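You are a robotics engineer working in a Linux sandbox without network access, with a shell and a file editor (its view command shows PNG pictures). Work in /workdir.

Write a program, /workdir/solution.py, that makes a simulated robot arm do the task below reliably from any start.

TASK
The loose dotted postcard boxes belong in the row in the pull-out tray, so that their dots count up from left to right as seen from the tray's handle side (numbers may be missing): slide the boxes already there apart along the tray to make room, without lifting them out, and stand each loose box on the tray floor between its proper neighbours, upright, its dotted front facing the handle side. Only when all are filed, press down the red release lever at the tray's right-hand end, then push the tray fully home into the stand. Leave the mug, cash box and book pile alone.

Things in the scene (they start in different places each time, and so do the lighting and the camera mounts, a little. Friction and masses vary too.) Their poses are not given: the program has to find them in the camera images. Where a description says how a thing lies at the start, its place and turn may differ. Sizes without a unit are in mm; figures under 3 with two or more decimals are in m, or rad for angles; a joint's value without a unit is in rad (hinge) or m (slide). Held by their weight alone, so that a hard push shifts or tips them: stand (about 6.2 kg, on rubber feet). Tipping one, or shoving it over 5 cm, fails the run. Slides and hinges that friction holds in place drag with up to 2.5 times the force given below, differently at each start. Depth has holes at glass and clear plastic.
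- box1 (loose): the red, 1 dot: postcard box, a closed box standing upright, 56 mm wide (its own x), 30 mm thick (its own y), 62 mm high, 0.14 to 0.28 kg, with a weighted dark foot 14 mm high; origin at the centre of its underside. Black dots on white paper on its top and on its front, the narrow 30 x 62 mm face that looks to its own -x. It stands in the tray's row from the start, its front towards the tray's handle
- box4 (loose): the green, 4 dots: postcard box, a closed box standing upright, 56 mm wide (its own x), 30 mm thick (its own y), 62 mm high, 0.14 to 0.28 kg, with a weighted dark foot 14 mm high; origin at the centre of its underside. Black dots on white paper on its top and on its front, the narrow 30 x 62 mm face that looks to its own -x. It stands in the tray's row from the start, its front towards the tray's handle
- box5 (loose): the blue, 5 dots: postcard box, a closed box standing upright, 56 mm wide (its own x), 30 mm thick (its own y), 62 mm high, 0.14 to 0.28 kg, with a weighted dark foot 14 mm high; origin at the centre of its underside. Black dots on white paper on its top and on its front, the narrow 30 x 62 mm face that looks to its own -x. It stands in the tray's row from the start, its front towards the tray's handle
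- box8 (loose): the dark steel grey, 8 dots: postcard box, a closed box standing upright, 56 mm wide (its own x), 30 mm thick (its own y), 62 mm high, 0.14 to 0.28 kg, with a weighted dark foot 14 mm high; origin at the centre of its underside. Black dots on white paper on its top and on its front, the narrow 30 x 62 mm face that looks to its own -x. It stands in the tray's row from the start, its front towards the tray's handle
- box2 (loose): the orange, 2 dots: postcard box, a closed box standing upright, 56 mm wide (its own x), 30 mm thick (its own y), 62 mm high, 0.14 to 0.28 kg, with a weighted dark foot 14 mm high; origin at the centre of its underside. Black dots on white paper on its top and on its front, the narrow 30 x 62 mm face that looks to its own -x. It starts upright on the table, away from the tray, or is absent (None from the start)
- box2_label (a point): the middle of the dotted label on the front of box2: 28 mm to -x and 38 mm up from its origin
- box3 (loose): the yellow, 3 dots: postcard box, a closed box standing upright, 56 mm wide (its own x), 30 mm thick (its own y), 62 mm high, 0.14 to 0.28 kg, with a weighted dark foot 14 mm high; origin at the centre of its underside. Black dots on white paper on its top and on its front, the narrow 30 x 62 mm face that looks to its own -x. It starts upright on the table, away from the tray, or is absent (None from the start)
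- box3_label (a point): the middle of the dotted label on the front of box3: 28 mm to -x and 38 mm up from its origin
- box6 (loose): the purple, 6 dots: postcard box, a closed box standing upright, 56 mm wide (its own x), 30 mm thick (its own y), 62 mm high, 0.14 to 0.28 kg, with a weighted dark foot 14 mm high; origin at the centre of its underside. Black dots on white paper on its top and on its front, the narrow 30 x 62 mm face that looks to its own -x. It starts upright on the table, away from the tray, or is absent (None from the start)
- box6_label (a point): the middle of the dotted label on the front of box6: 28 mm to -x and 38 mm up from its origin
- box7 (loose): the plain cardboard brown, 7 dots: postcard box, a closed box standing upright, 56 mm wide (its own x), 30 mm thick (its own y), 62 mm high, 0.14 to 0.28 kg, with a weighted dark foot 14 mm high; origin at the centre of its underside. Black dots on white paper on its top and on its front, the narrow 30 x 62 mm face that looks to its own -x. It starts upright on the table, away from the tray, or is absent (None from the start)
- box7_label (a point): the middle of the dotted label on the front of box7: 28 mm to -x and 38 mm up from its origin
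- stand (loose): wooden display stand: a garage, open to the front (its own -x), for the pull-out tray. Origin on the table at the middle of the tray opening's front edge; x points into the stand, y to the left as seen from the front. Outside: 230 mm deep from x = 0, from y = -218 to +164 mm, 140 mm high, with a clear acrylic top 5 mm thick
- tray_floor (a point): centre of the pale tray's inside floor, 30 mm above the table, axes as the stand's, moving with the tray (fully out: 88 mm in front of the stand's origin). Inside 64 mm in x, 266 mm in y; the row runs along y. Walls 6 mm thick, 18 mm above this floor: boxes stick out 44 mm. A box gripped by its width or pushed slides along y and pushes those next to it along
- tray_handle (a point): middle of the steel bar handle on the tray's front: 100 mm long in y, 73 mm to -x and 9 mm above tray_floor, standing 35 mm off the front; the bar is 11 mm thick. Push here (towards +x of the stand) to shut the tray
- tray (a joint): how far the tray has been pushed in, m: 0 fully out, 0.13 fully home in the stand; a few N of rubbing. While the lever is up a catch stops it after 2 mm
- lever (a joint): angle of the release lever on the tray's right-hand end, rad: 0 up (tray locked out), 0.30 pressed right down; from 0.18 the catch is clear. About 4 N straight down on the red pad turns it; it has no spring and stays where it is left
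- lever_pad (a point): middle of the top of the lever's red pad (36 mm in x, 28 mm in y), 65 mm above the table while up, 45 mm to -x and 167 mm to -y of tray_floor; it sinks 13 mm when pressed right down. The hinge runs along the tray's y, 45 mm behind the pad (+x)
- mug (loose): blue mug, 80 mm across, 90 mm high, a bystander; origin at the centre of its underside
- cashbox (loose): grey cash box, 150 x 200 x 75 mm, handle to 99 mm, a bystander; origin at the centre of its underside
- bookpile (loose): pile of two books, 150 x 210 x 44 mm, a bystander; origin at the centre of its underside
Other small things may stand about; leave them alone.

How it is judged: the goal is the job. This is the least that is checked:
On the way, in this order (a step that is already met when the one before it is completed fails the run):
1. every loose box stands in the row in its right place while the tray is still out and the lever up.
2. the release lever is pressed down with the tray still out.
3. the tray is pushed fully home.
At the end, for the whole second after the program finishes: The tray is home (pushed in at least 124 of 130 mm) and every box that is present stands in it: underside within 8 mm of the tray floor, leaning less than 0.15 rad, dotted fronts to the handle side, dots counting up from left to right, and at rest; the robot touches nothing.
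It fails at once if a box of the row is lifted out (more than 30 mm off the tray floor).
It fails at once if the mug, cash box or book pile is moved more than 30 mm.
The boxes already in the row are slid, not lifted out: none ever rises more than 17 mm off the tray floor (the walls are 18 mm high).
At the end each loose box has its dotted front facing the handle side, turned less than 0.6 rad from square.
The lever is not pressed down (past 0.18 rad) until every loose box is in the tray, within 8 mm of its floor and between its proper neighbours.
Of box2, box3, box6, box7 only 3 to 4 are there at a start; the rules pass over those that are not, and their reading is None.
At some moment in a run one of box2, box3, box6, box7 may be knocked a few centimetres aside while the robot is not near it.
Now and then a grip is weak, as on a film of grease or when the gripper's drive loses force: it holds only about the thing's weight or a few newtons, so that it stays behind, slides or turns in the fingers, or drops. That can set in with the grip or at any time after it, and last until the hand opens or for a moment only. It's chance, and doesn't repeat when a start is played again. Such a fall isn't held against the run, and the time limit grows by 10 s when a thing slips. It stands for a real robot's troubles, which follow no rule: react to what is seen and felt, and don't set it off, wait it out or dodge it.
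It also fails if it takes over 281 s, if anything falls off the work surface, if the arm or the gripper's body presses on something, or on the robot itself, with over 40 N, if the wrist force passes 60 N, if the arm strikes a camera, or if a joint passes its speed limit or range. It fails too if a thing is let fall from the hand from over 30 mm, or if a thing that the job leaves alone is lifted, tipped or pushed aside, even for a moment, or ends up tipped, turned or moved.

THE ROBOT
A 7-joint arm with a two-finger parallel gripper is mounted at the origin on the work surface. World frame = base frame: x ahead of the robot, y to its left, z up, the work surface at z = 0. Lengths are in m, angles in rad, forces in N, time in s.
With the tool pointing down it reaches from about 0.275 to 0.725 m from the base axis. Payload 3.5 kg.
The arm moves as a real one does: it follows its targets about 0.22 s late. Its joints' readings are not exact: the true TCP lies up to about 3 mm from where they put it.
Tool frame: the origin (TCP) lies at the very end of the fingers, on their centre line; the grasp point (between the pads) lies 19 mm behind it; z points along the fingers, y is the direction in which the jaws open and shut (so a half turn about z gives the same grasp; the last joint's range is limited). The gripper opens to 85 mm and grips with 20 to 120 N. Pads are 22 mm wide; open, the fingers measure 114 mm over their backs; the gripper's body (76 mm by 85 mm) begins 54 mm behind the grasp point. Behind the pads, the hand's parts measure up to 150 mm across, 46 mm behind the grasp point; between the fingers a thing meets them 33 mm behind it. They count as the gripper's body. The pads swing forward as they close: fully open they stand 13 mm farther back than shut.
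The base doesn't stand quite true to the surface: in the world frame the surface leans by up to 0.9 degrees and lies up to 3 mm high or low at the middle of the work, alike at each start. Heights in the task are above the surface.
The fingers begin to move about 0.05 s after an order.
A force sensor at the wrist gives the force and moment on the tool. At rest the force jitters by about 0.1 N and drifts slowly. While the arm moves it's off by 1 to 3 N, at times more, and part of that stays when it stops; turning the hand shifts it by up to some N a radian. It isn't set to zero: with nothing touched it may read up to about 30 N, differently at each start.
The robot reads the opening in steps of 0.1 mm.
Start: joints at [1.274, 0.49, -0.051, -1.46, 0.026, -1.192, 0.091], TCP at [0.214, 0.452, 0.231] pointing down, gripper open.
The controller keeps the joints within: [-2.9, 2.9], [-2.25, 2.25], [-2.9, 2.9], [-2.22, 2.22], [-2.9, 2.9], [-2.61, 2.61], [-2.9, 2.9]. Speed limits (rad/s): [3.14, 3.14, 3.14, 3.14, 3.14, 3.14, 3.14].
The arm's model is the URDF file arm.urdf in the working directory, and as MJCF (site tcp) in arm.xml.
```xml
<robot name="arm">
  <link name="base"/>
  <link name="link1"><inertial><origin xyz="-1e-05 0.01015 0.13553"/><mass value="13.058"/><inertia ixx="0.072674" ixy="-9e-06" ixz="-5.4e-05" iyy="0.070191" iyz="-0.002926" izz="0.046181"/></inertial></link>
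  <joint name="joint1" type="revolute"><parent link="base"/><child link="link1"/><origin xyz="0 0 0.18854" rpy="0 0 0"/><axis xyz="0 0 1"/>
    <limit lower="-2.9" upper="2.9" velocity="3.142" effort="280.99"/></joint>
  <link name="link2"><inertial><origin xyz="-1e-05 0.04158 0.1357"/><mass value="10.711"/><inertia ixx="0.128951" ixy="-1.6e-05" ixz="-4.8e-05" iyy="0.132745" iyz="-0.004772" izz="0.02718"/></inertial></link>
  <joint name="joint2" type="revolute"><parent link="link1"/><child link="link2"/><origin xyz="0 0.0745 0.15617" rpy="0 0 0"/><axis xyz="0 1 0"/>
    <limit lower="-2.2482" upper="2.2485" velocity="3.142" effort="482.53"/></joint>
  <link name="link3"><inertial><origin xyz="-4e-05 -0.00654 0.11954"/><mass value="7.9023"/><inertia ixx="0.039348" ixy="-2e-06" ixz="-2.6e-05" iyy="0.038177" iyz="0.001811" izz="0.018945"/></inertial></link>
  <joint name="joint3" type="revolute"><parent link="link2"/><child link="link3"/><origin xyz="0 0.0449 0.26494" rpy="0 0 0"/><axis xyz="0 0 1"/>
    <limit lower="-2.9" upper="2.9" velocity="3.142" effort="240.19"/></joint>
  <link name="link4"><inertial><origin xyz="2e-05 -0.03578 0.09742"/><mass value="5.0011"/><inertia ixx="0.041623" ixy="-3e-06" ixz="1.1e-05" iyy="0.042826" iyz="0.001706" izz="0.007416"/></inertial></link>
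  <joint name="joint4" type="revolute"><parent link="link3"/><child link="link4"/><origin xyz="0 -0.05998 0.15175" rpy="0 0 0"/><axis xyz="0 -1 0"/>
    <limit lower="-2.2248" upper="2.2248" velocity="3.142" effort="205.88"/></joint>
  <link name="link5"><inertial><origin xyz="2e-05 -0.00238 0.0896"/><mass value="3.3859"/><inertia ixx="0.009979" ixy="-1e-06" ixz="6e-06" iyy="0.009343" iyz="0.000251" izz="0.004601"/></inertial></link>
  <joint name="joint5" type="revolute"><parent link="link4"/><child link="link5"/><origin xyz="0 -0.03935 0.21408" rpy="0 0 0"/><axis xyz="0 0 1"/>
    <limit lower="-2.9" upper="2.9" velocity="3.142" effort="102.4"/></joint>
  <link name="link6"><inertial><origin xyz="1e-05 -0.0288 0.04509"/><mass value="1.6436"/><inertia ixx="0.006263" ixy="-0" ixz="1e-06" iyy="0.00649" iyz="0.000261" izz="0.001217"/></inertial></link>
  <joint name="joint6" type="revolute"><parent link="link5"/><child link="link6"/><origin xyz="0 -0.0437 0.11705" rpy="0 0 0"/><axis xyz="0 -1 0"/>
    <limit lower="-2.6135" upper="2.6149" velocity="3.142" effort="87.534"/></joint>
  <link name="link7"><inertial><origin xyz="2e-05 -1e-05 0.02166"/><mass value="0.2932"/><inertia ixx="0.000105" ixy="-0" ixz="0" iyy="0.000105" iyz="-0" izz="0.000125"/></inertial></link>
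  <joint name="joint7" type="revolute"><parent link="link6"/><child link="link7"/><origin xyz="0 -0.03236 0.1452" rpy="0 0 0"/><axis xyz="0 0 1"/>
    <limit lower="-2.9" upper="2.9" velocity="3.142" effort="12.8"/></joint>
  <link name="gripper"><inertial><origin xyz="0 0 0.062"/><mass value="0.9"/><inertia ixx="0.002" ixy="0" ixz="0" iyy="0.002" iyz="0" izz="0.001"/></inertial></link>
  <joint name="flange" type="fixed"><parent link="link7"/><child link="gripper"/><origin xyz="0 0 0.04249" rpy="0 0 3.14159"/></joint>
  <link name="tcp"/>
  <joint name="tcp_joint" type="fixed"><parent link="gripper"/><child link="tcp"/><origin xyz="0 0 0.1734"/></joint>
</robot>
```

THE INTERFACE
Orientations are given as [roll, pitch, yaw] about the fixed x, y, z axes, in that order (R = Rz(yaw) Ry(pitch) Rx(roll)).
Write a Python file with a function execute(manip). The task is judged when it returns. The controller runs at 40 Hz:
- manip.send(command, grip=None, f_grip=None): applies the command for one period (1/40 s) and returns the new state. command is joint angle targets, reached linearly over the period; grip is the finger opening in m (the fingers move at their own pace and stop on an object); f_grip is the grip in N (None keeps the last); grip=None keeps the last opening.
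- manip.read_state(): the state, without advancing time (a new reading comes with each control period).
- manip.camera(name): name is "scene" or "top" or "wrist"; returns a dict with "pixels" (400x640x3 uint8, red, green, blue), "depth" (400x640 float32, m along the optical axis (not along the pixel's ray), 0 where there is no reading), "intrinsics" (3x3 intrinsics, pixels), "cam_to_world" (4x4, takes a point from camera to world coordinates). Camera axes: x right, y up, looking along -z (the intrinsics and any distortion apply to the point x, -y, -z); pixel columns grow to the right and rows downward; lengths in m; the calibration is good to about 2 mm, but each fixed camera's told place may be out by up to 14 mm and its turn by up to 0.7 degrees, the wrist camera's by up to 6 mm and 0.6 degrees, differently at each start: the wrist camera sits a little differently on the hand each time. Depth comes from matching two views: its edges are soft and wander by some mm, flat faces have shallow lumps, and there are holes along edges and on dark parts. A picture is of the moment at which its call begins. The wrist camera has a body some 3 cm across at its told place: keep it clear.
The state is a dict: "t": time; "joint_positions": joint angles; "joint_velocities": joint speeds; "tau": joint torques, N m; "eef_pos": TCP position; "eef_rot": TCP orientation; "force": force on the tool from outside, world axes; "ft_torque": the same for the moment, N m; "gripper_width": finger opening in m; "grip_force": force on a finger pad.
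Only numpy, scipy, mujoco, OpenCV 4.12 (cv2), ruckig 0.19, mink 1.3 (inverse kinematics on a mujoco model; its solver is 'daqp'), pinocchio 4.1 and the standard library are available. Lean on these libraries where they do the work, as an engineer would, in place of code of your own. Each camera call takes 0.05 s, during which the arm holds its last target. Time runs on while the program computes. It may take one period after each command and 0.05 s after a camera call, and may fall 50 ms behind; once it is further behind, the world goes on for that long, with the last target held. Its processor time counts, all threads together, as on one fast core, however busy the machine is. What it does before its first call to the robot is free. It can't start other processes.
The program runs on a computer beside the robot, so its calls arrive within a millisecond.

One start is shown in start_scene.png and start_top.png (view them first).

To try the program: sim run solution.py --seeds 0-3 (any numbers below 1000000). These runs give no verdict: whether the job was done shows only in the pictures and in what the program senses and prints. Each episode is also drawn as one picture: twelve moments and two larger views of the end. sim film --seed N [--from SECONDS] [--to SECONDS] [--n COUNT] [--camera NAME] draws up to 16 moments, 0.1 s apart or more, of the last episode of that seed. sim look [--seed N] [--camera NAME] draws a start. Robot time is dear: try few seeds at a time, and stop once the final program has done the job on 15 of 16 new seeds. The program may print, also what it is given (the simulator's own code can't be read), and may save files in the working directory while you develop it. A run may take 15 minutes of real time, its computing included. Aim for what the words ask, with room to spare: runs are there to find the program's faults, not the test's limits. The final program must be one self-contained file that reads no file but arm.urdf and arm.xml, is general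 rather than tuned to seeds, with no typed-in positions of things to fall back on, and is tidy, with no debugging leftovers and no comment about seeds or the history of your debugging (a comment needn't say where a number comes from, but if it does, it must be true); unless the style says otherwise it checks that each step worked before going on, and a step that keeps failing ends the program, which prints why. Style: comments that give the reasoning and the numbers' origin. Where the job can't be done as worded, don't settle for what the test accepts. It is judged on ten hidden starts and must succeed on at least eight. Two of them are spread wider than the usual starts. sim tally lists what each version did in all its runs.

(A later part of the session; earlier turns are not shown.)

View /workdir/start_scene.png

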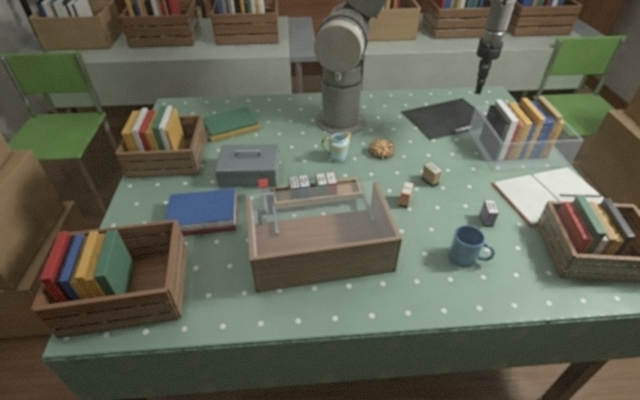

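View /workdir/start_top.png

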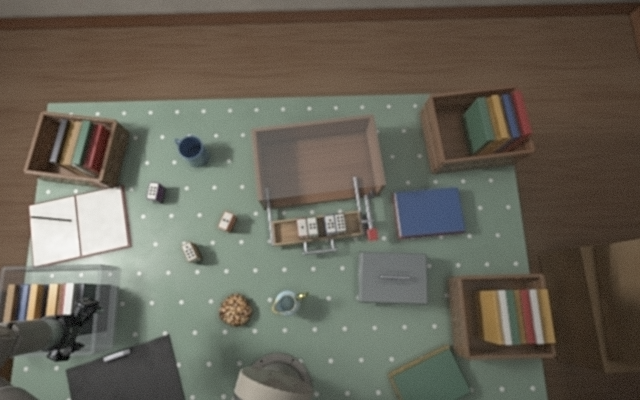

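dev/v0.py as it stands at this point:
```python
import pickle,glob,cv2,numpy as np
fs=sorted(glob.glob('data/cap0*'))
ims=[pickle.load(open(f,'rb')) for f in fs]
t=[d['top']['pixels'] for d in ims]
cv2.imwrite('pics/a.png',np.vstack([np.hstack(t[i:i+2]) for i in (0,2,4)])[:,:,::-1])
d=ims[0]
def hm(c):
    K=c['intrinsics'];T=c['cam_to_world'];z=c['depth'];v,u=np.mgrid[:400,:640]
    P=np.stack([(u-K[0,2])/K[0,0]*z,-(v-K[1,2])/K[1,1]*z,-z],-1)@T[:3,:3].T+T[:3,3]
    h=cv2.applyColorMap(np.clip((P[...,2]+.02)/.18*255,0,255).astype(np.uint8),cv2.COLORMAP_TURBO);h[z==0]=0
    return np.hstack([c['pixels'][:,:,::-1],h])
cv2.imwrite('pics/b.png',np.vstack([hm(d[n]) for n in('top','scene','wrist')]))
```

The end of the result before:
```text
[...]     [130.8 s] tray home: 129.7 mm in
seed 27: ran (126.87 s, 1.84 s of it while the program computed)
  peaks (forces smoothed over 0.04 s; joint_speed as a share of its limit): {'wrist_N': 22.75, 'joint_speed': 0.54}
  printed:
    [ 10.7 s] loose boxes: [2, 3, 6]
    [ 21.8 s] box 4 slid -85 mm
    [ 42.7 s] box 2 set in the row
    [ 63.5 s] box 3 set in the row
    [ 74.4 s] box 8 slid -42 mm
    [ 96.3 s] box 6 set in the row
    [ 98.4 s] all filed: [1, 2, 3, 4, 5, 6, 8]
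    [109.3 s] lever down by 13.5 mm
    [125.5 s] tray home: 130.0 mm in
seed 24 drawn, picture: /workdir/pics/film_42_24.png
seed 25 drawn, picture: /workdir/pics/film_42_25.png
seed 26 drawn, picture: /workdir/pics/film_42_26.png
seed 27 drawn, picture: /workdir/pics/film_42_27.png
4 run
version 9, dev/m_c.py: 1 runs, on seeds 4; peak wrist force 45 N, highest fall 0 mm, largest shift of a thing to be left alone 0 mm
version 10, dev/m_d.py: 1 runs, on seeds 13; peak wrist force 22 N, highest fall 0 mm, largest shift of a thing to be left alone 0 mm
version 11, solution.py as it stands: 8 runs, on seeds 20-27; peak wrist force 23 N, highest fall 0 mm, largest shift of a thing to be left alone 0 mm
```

```bash
cd /workdir && sim run solution.py --seeds 28-31; sim run solution.py --seeds 32-35; sim tally | tail -1
```

```text
seed 28: ran (144.34 s, 2.12 s of it while the program computed)
  peaks (forces smoothed over 0.04 s; joint_speed as a share of its limit): {'wrist_N': 22.15, 'joint_speed': 0.54}
  printed:
    [ 11.5 s] loose boxes: [3, 6, 7]
    [ 20.5 s] box 1 slid +47 mm
    [ 29.2 s] setback: the grip is weak (5 N)
    [ 49.0 s] box 3 set in the row
    [ 60.4 s] box 5 slid +66 mm
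    [ 71.3 s] box 8 slid -19 mm
    [ 76.1 s] setback: box 6 has moved
    [ 95.1 s] box 6 set in the row
    [113.7 s] box 7 set in the row
    [115.6 s] all filed: [1, 3, 4, 5, 6, 7, 8]
    [126.5 s] lever down by 14.2 mm
    [143.0 s] tray home: 129.6 mm in
seed 29: ran (139.1 s, 2.08 s of it while the program computed)
  peaks (forces smoothed over 0.04 s; joint_speed as a share of its limit): {'wrist_N': 21.44, 'joint_speed': 0.54}
  printed:
    [ 13.1 s] loose boxes: [3, 6, 7]
    [ 22.7 s] box 1 slid +48 mm
    [ 40.6 s] box 3 set in the row
    [ 52.6 s] box 5 slid +61 mm
    [ 63.5 s] box 8 slid -27 mm
    [ 69.3 s] setback: box 6 has moved
    [ 89.2 s] box 6 set in the row
    [108.0 s] box 7 set in the row
    [110.1 s] all filed: [1, 3, 4, 5, 6, 7, 8]
    [121.5 s] lever down by 14.2 mm
    [137.8 s] tray home: 130.0 mm in
seed 30: ran (124.73 s, 1.68 s of it while the program computed)
  peaks (forces smoothed over 0.04 s; joint_speed as a share of its limit): {'wrist_N': 22.54, 'joint_speed': 0.54}
  printed:
    [ 12.0 s] loose boxes: [2, 3, 6]
    [ 23.2 s] box 4 slid -84 mm
    [ 42.9 s] box 2 set in the row
    [ 62.1 s] box 3 set in the row
    [ 73.3 s] box 8 slid -45 mm
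    [ 94.0 s] box 6 set in the row
    [ 96.0 s] all filed: [1, 2, 3, 4, 5, 6, 8]
    [107.0 s] lever down by 13.5 mm
    [123.4 s] tray home: 129.8 mm in
seed 31: ran (133.24 s, 2.22 s of it while the program computed)
  peaks (forces smoothed over 0.04 s; joint_speed as a share of its limit): {'wrist_N': 22.36, 'joint_speed': 0.54}
  printed:
    [ 22.6 s] loose boxes: [2, 3, 7]
    [ 32.1 s] box 1 slid +83 mm
    [ 50.0 s] box 2 set in the row
    [ 69.8 s] box 3 set in the row
    [ 80.9 s] box 5 slid +48 mm
    [102.0 s] box 7 set in the row
    [104.0 s] all filed: [1, 2, 3, 4, 5, 7, 8]
    [115.2 s] lever down by 13.8 mm
    [131.9 s] tray home: 129.7 mm in
seed 28 drawn, picture: /workdir/pics/film_46_28.png
seed 29 drawn, picture: /workdir/pics/film_46_29.png
seed 30 drawn, picture: /workdir/pics/film_46_30.png
seed 31 drawn, picture: /workdir/pics/film_46_31.png
4 run
seed 32: ran (150.12 s, 2.9 s of it while the program computed)
  peaks (forces smoothed over 0.04 s; joint_speed as a share of its limit): {'wrist_N': 22.11, 'joint_speed': 0.54}
  printed:
    [  9.9 s] loose boxes: [2, 3, 6, 7]
    [ 22.0 s] box 4 slid -84 mm
    [ 40.0 s] box 2 set in the row
    [ 58.6 s] box 3 set in the row
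    [ 69.8 s] box 8 slid -56 mm
    [ 80.7 s] box 5 slid +26 mm
    [101.2 s] box 6 set in the row
    [119.4 s] box 7 set in the row
    [121.4 s] all filed: [1, 2, 3, 4, 5, 6, 7, 8]
    [132.7 s] lever down by 13.9 mm
    [148.8 s] tray home: 129.6 mm in
seed 33: ran (120.1 s, 1.65 s of it while the program computed)
  peaks (forces smoothed over 0.04 s; joint_speed as a share of its limit): {'wrist_N': 22.26, 'joint_speed': 0.54}
  printed:
    [  9.9 s] loose boxes: [2, 3, 6]
    [ 20.9 s] box 4 slid -85 mm
    [ 40.3 s] box 2 set in the row
    [ 58.5 s] box 3 set in the row
    [ 69.8 s] box 5 slid +49 mm
    [ 89.2 s] box 6 set in the row
    [ 91.3 s] all filed: [1, 2, 3, 4, 5, 6, 8]
    [102.4 s] lever down by 13.6 mm
    [118.8 s] tray home: 129.8 mm in
seed 34: ran (125.42 s, 1.82 s of it while the program computed)
  peaks (forces smoothed over 0.04 s; joint_speed as a share of its limit): {'wrist_N': 22.08, 'joint_speed': 0.54}
  printed:
    [ 16.6 s] loose boxes: [2, 3, 7]
    [ 27.5 s] box 4 slid -85 mm
    [ 45.4 s] box 2 set in the row
    [ 64.8 s] box 3 set in the row
    [ 76.7 s] box 5 slid +44 mm
    [ 94.2 s] box 7 set in the row
    [ 96.2 s] all filed: [1, 2, 3, 4, 5, 7, 8]
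    [107.6 s] lever down by 14.2 mm
    [124.1 s] tray home: 129.6 mm in
seed 35: ran (122.81 s, 1.66 s of it while the program computed)
  peaks (forces smoothed over 0.04 s; joint_speed as a share of its limit): {'wrist_N': 22.32, 'joint_speed': 0.54}
  printed:
    [ 13.3 s] loose boxes: [2, 3, 7]
    [ 23.1 s] box 1 slid +84 mm
    [ 42.4 s] box 2 set in the row
    [ 60.4 s] box 3 set in the row
    [ 71.4 s] box 5 slid +48 mm
    [ 92.1 s] box 7 set in the row
    [ 94.2 s] all filed: [1, 2, 3, 4, 5, 7, 8]
    [105.0 s] lever down by 13.8 mm
    [121.5 s] tray home: 129.1 mm in
seed 32 drawn, picture: /workdir/pics/film_50_32.png
seed 33 drawn, picture: /workdir/pics/film_50_33.png
seed 34 drawn, picture: /workdir/pics/film_50_34.png
seed 35 drawn, picture: /workdir/pics/film_50_35.png
4 run
version 11, solution.py as it stands: 16 runs, on seeds 20-35; peak wrist force 23 N, highest fall 0 mm, largest shift of a thing to be left alone 0 mm
```

```bash
cd /workdir && python3 - <<'E'
import cv2,glob,numpy as np
for k,seeds in enumerate((range(20,28),range(28,36))):
    ims=[]
    for s in seeds:
        f=max(glob.glob(f'pics/film_*_{s}.png'));im=cv2.imread(f)
        top=im[675+60:,600:].copy();sc=cv2.resize(im[450+40:675-20,900+50:1200],None,fx=390/165,fy=390/165,interpolation=cv2.INTER_CUBIC)[:390,:500]
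        t=np.hstack([top[:390,:450],sc]);cv2.putText(t,str(s),(5,25),0,.9,(0,0,255),2);ims.append(t)
    cv2.imwrite(f'pics/end{k}.png',np.vstack([np.hstack(ims[i:i+2]) for i in range(0,8,2)]))
E
sim film --seed 32 --from 120 --to 134 --n 4 --camera wrist
```

View /workdir/pics/end0.png

View /workdir/pics/end1.png

```text
picture: /workdir/pics/part_1_32.png
```

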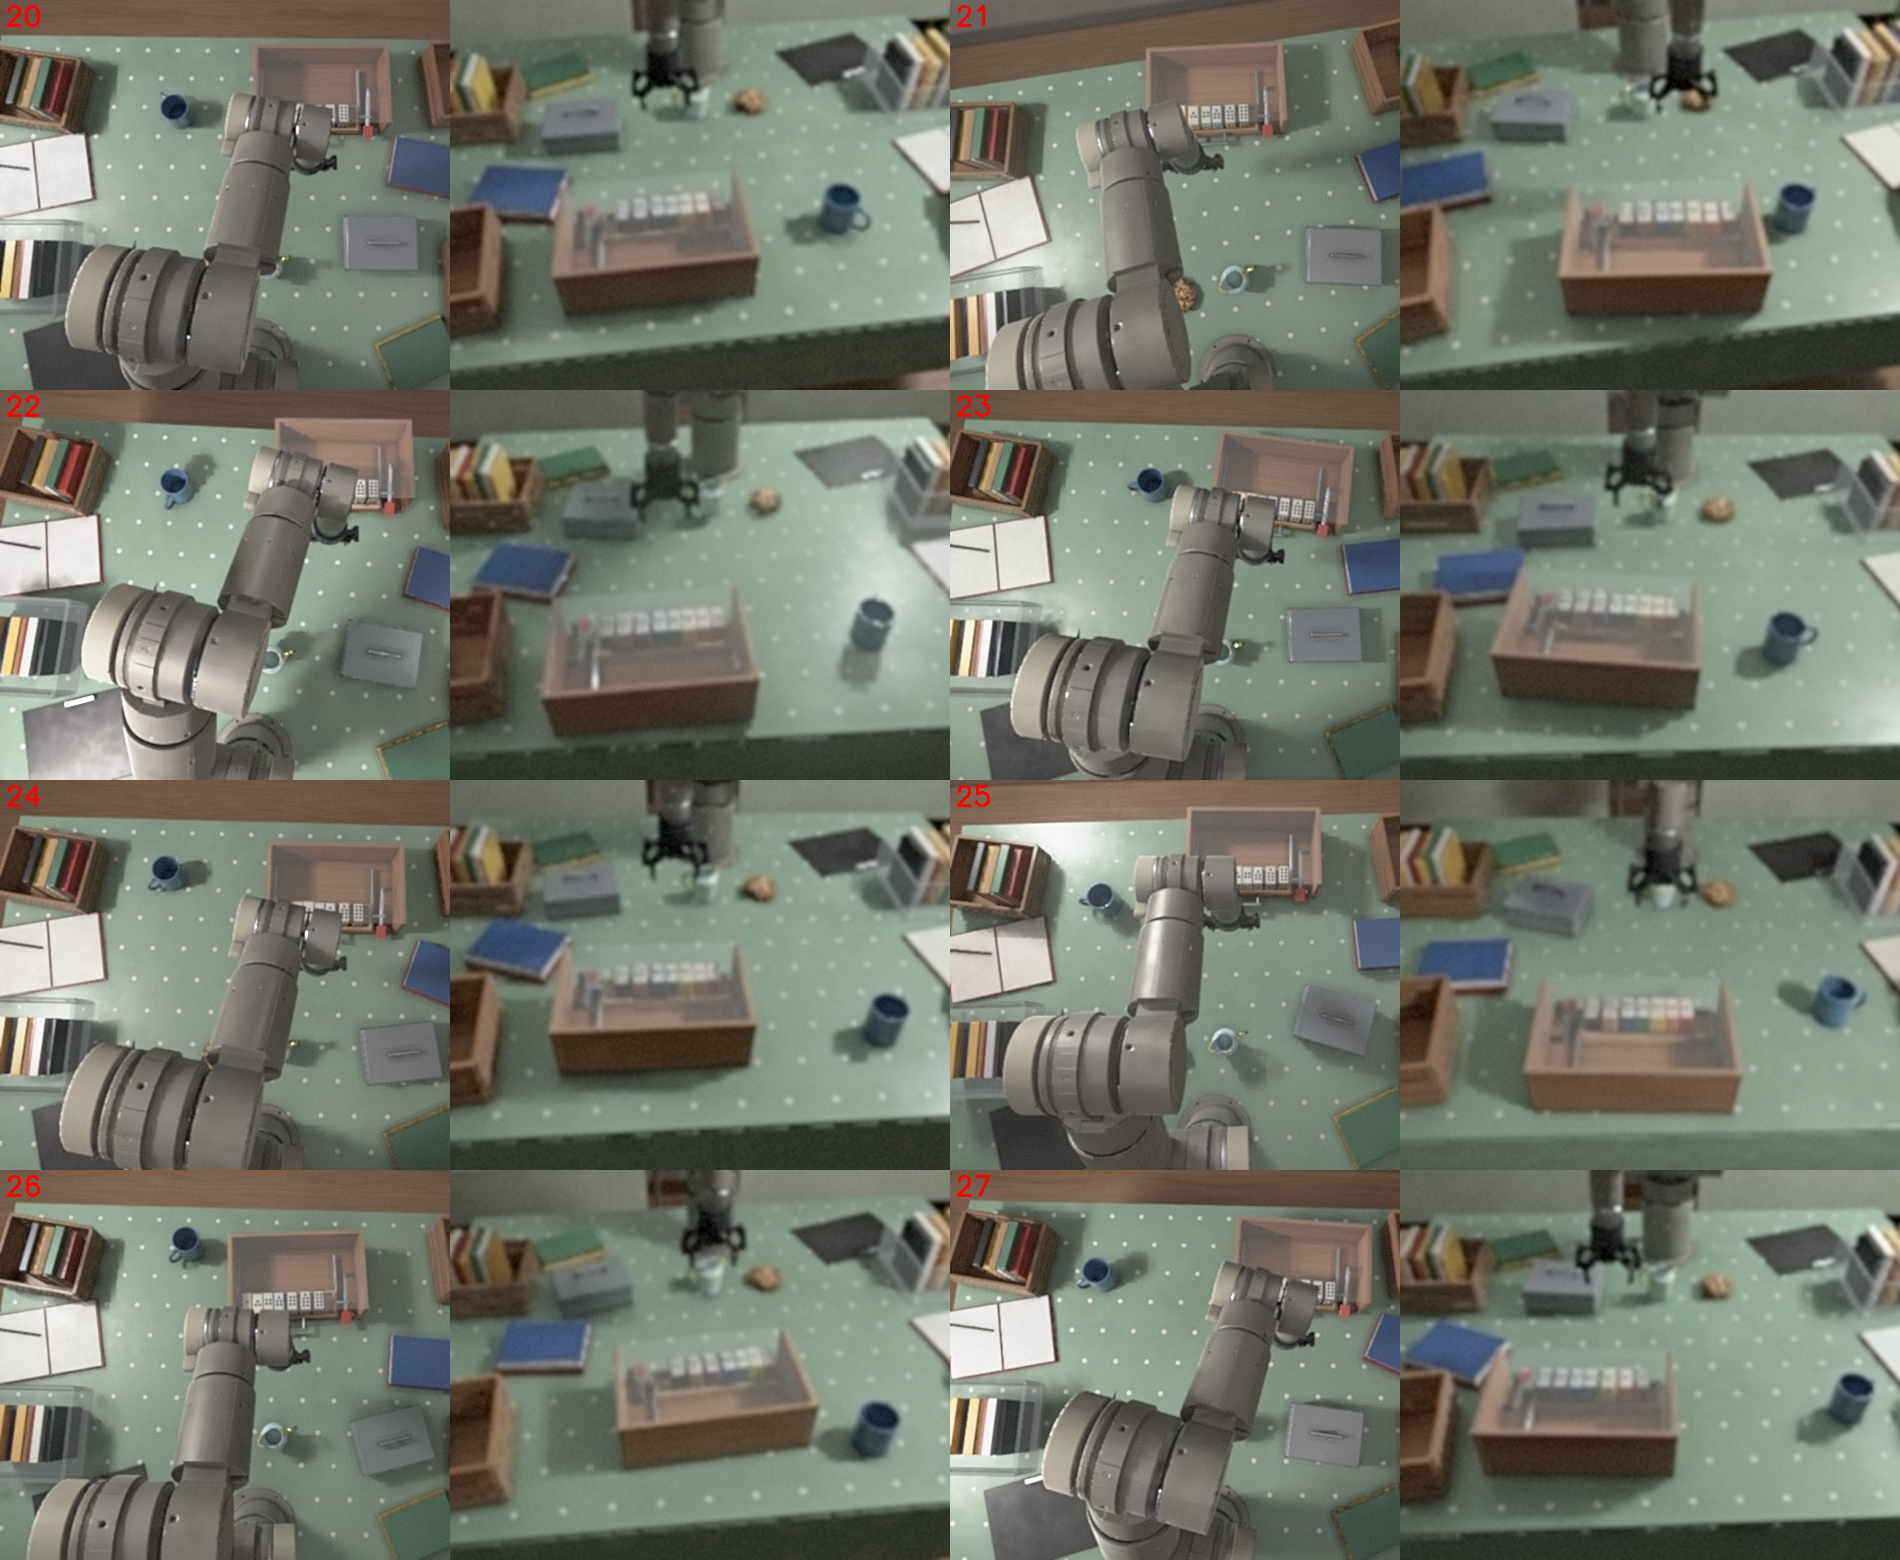

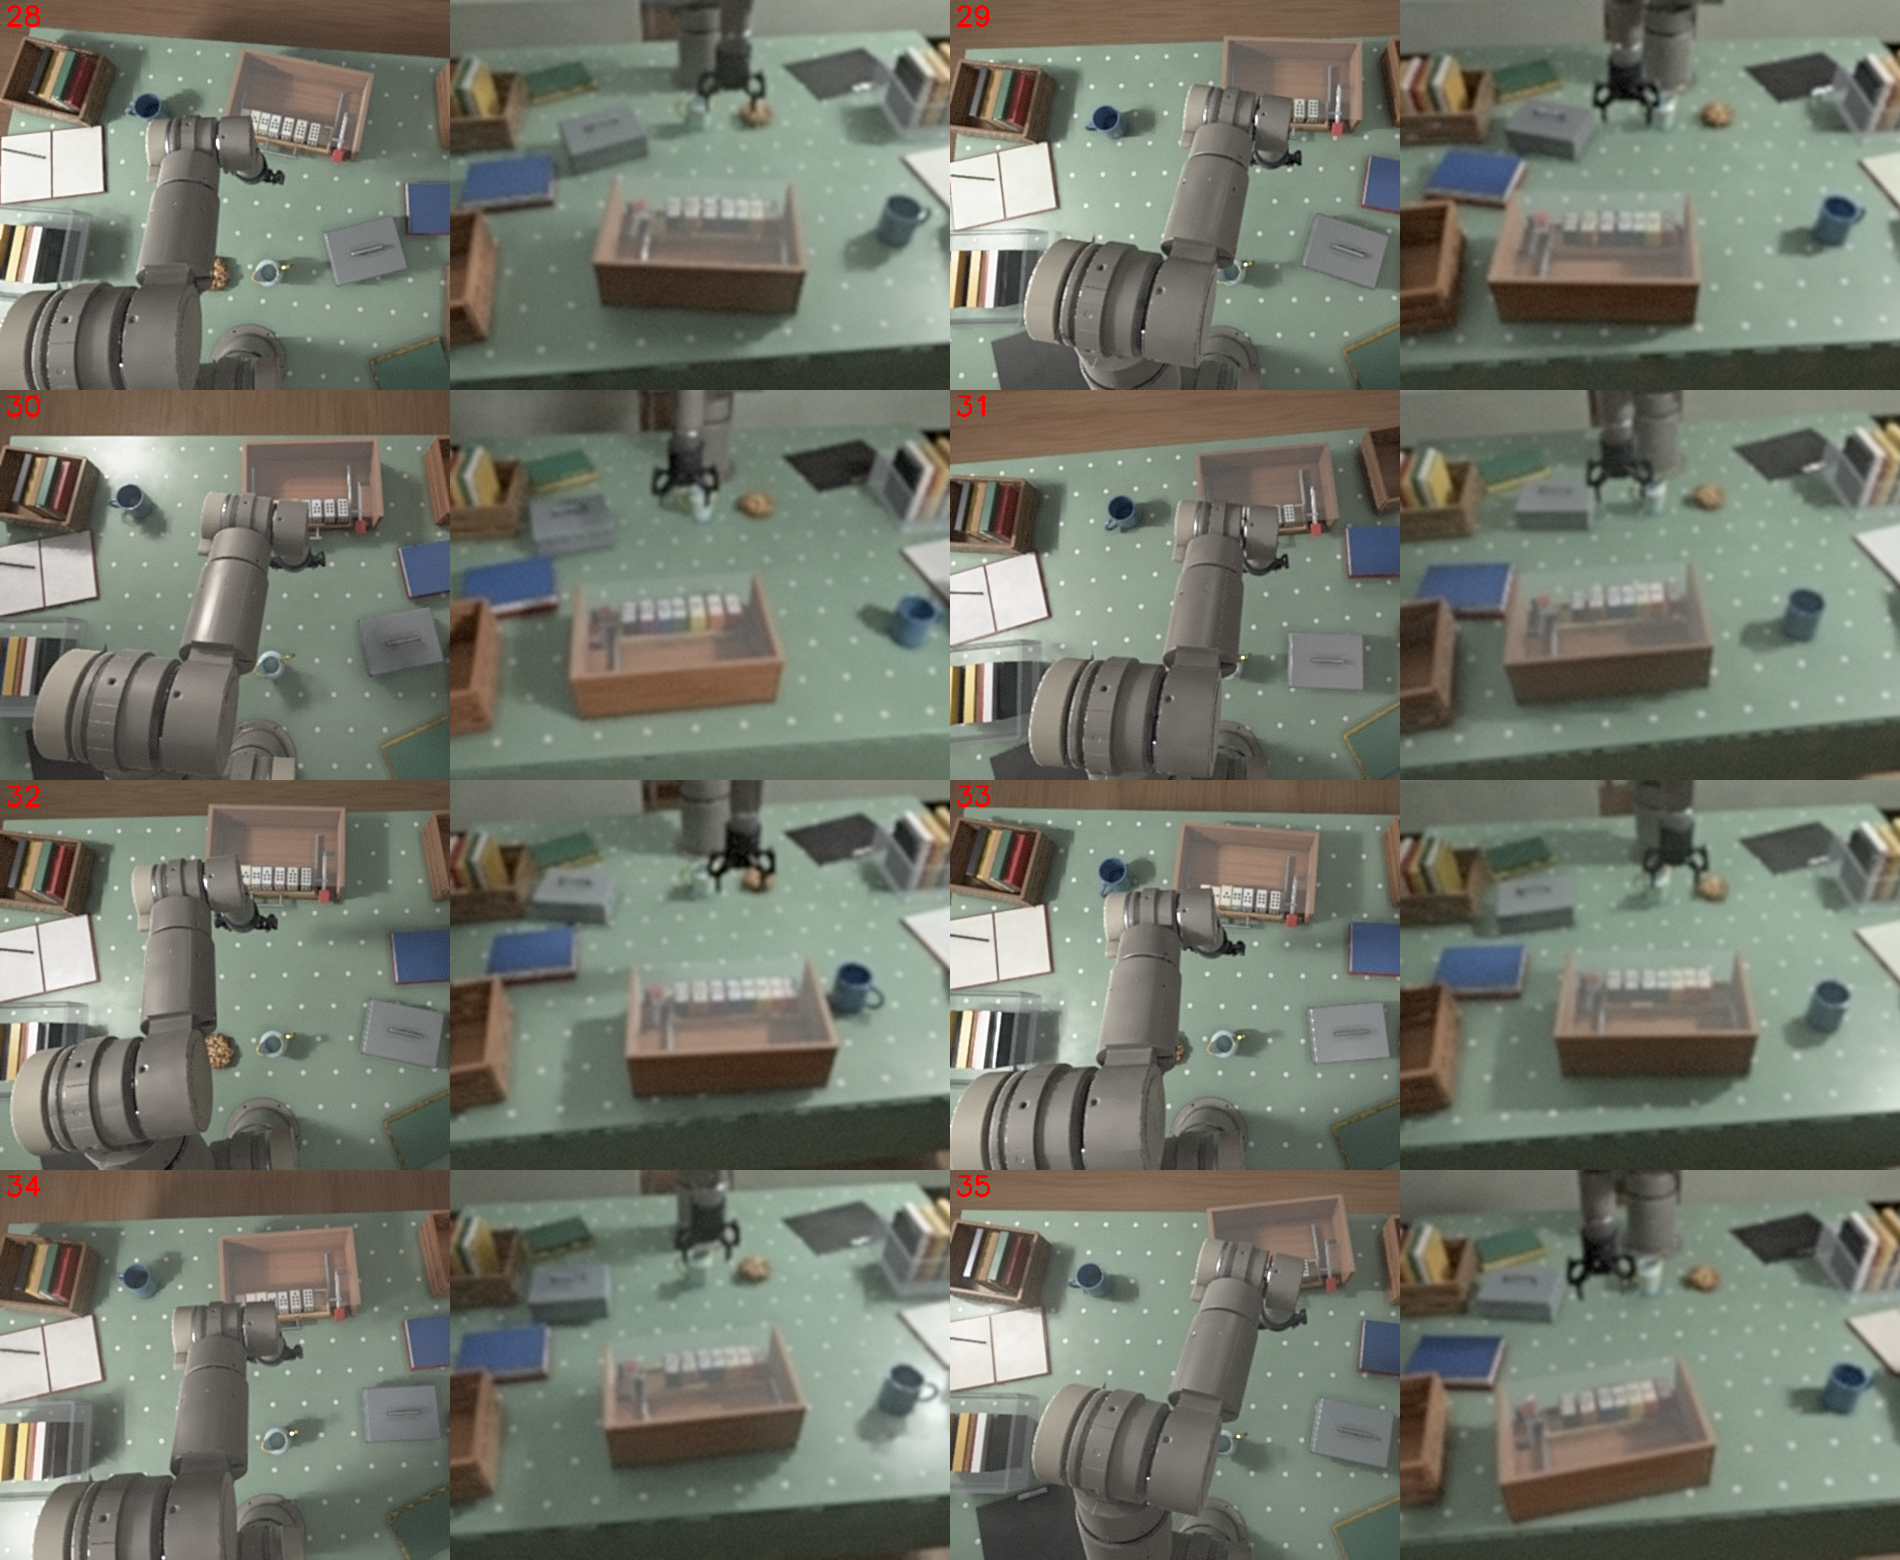

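```bash
cd /workdir && sim film --seed 32 --from 121 --to 146 --n 6 --camera wrist; grep -n -i -E "seed|debug|todo|pickle|open\(" solution.py
```

View /workdir/pics/part_1_32.png

```text
picture: /workdir/pics/part_2_32.png
```

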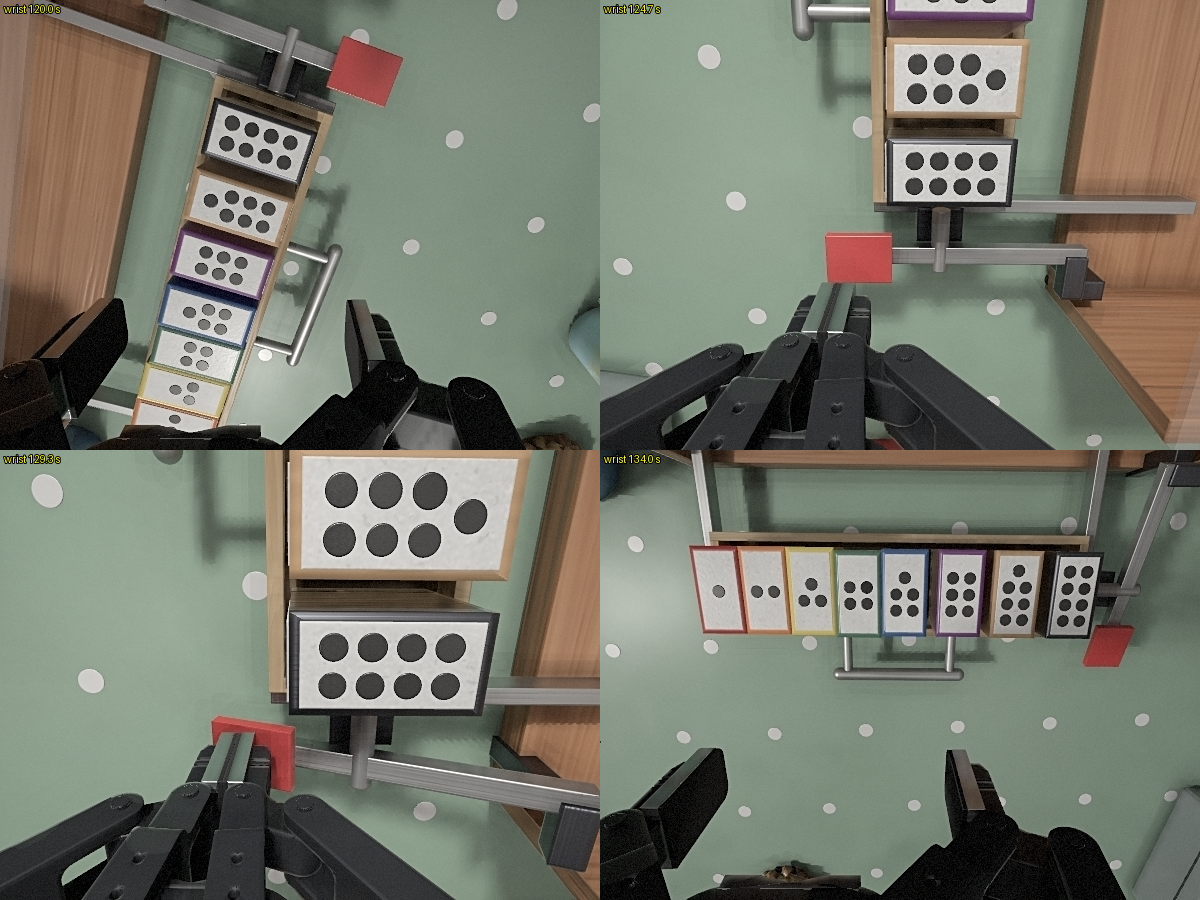

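View /workdir/pics/part_2_32.png

```bash
cd /workdir && sim film --seed 32 --from 146.3 --to 148.3 --n 6 --camera wrist
```

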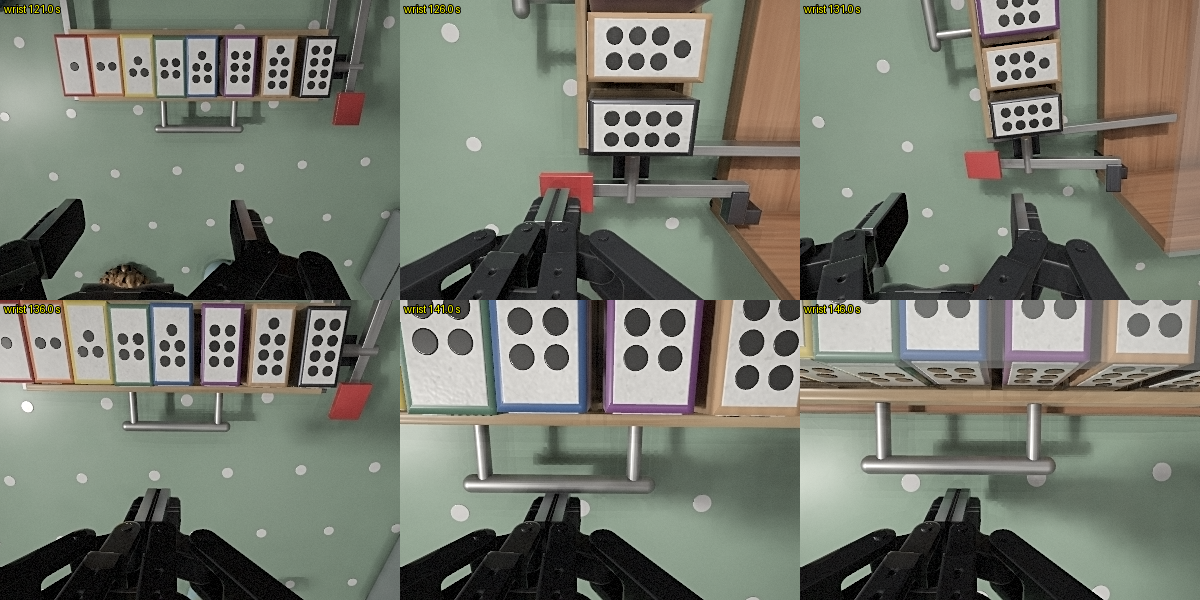

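```text
picture: /workdir/pics/part_3_32.png
```

View /workdir/pics/part_3_32.png

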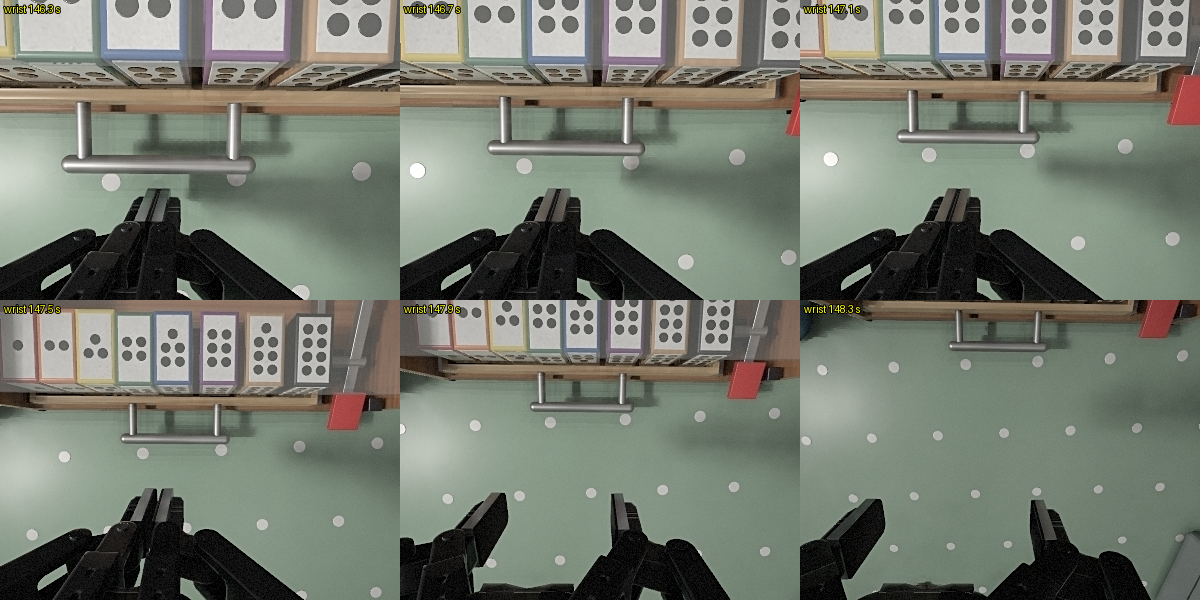

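```bash
cd /workdir && python3 - <<'E'
import subprocess,cv2,numpy as np
T={20:124.4,21:118.8,22:155.7,23:152.9,24:128.3,25:137.3,26:130.8,27:125.5,28:143.0,29:137.8,30:123.4,31:131.9,32:148.8,33:118.8,34:124.1,35:121.5}
ims=[]
for s,t in T.items():
    o=subprocess.run(f'sim film --seed {s} --from {t-1.1:.1f} --to {t-.9:.1f} --n 2 --camera wrist',shell=True,capture_output=True,text=True).stdout
    im=cv2.imread(o.split()[-1]);im=im[:200].copy();cv2.putText(im,str(s),(5,190),0,.9,(0,0,255),2);ims.append(cv2.resize(im,(960,160)))
cv2.imwrite('pics/a.png',np.vstack([np.hstack(ims[i:i+2]) for i in range(0,16,2)]))
E
```

View /workdir/pics/a.png

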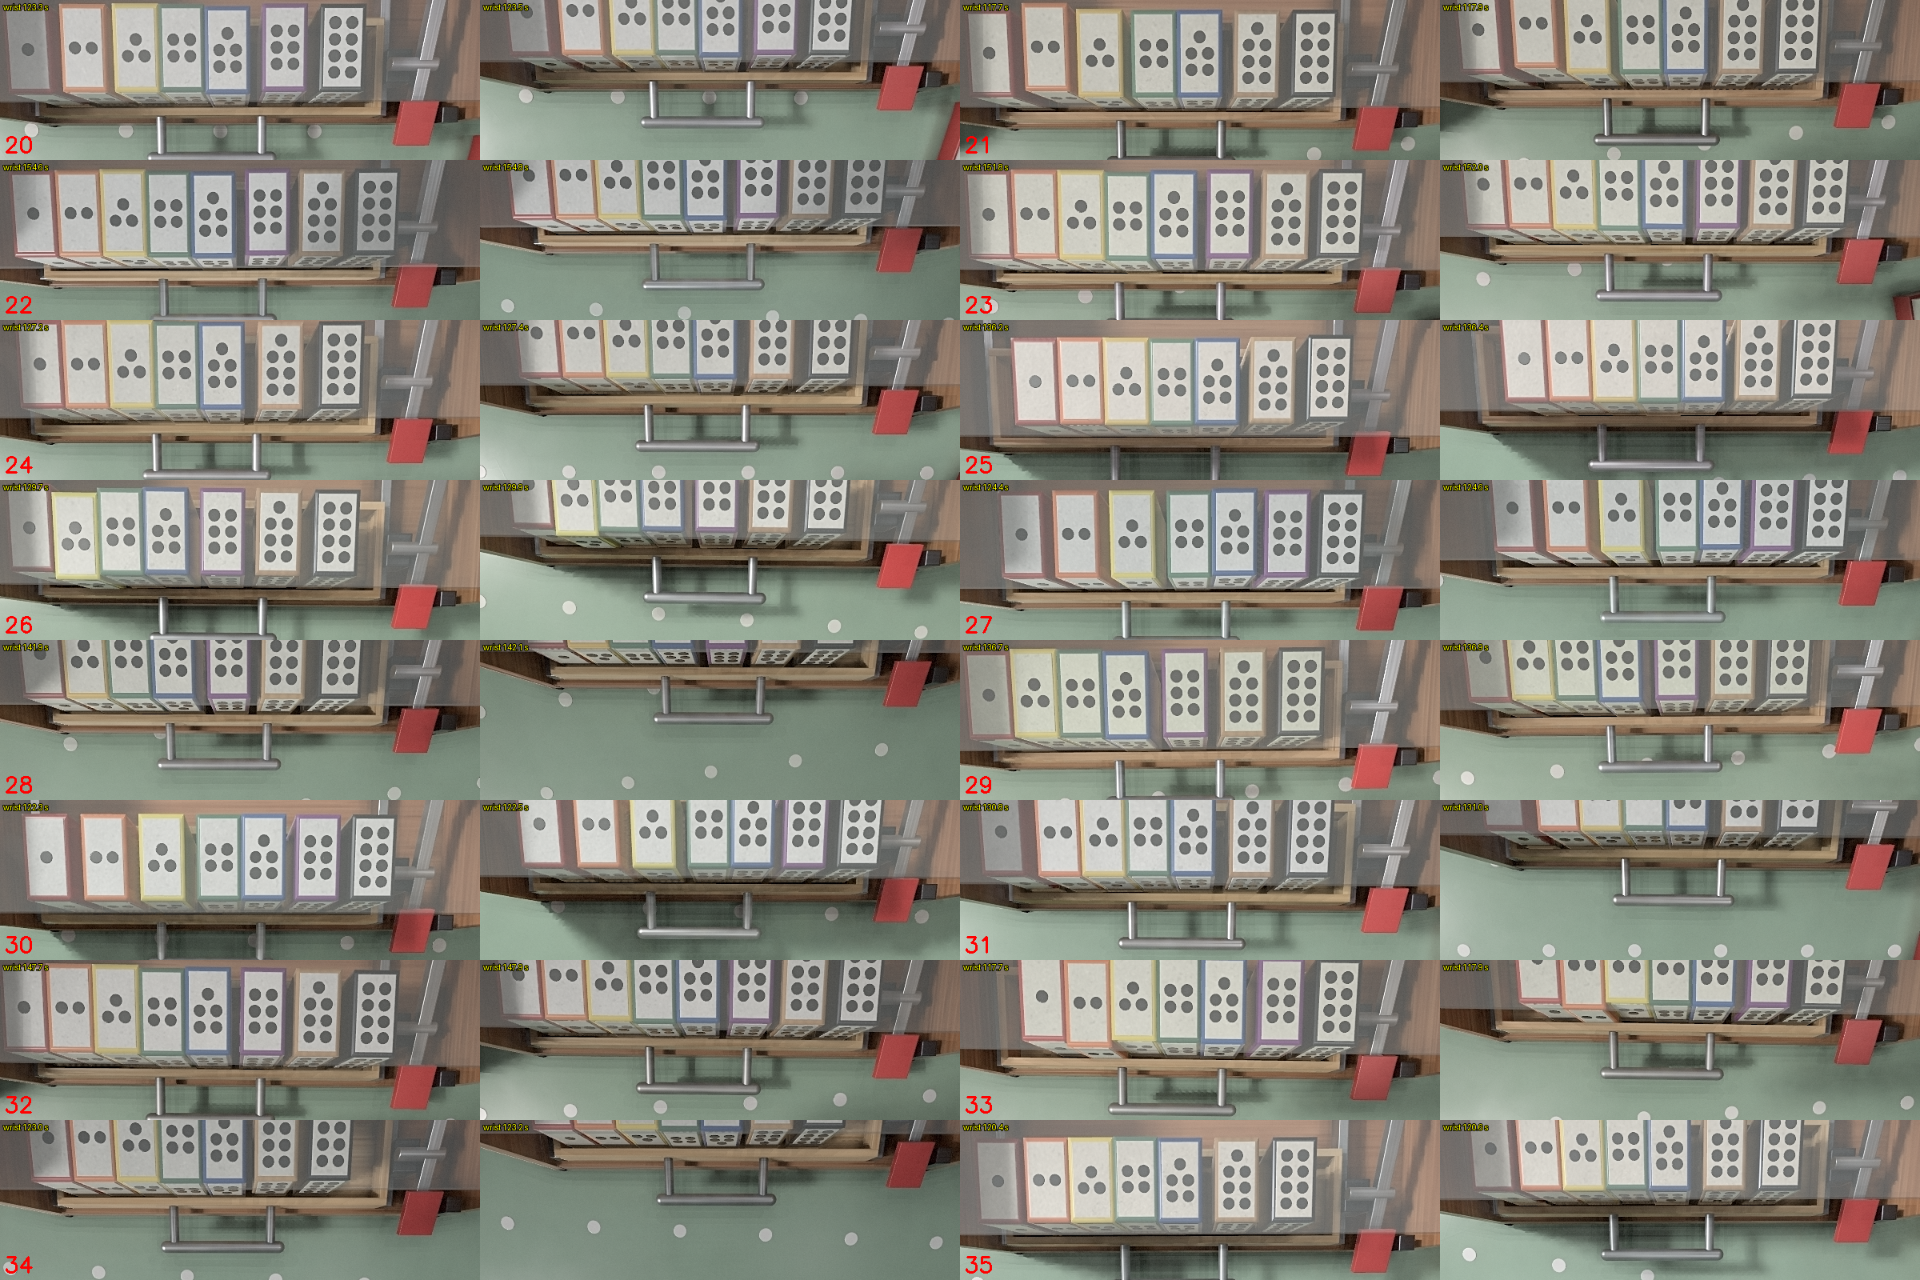

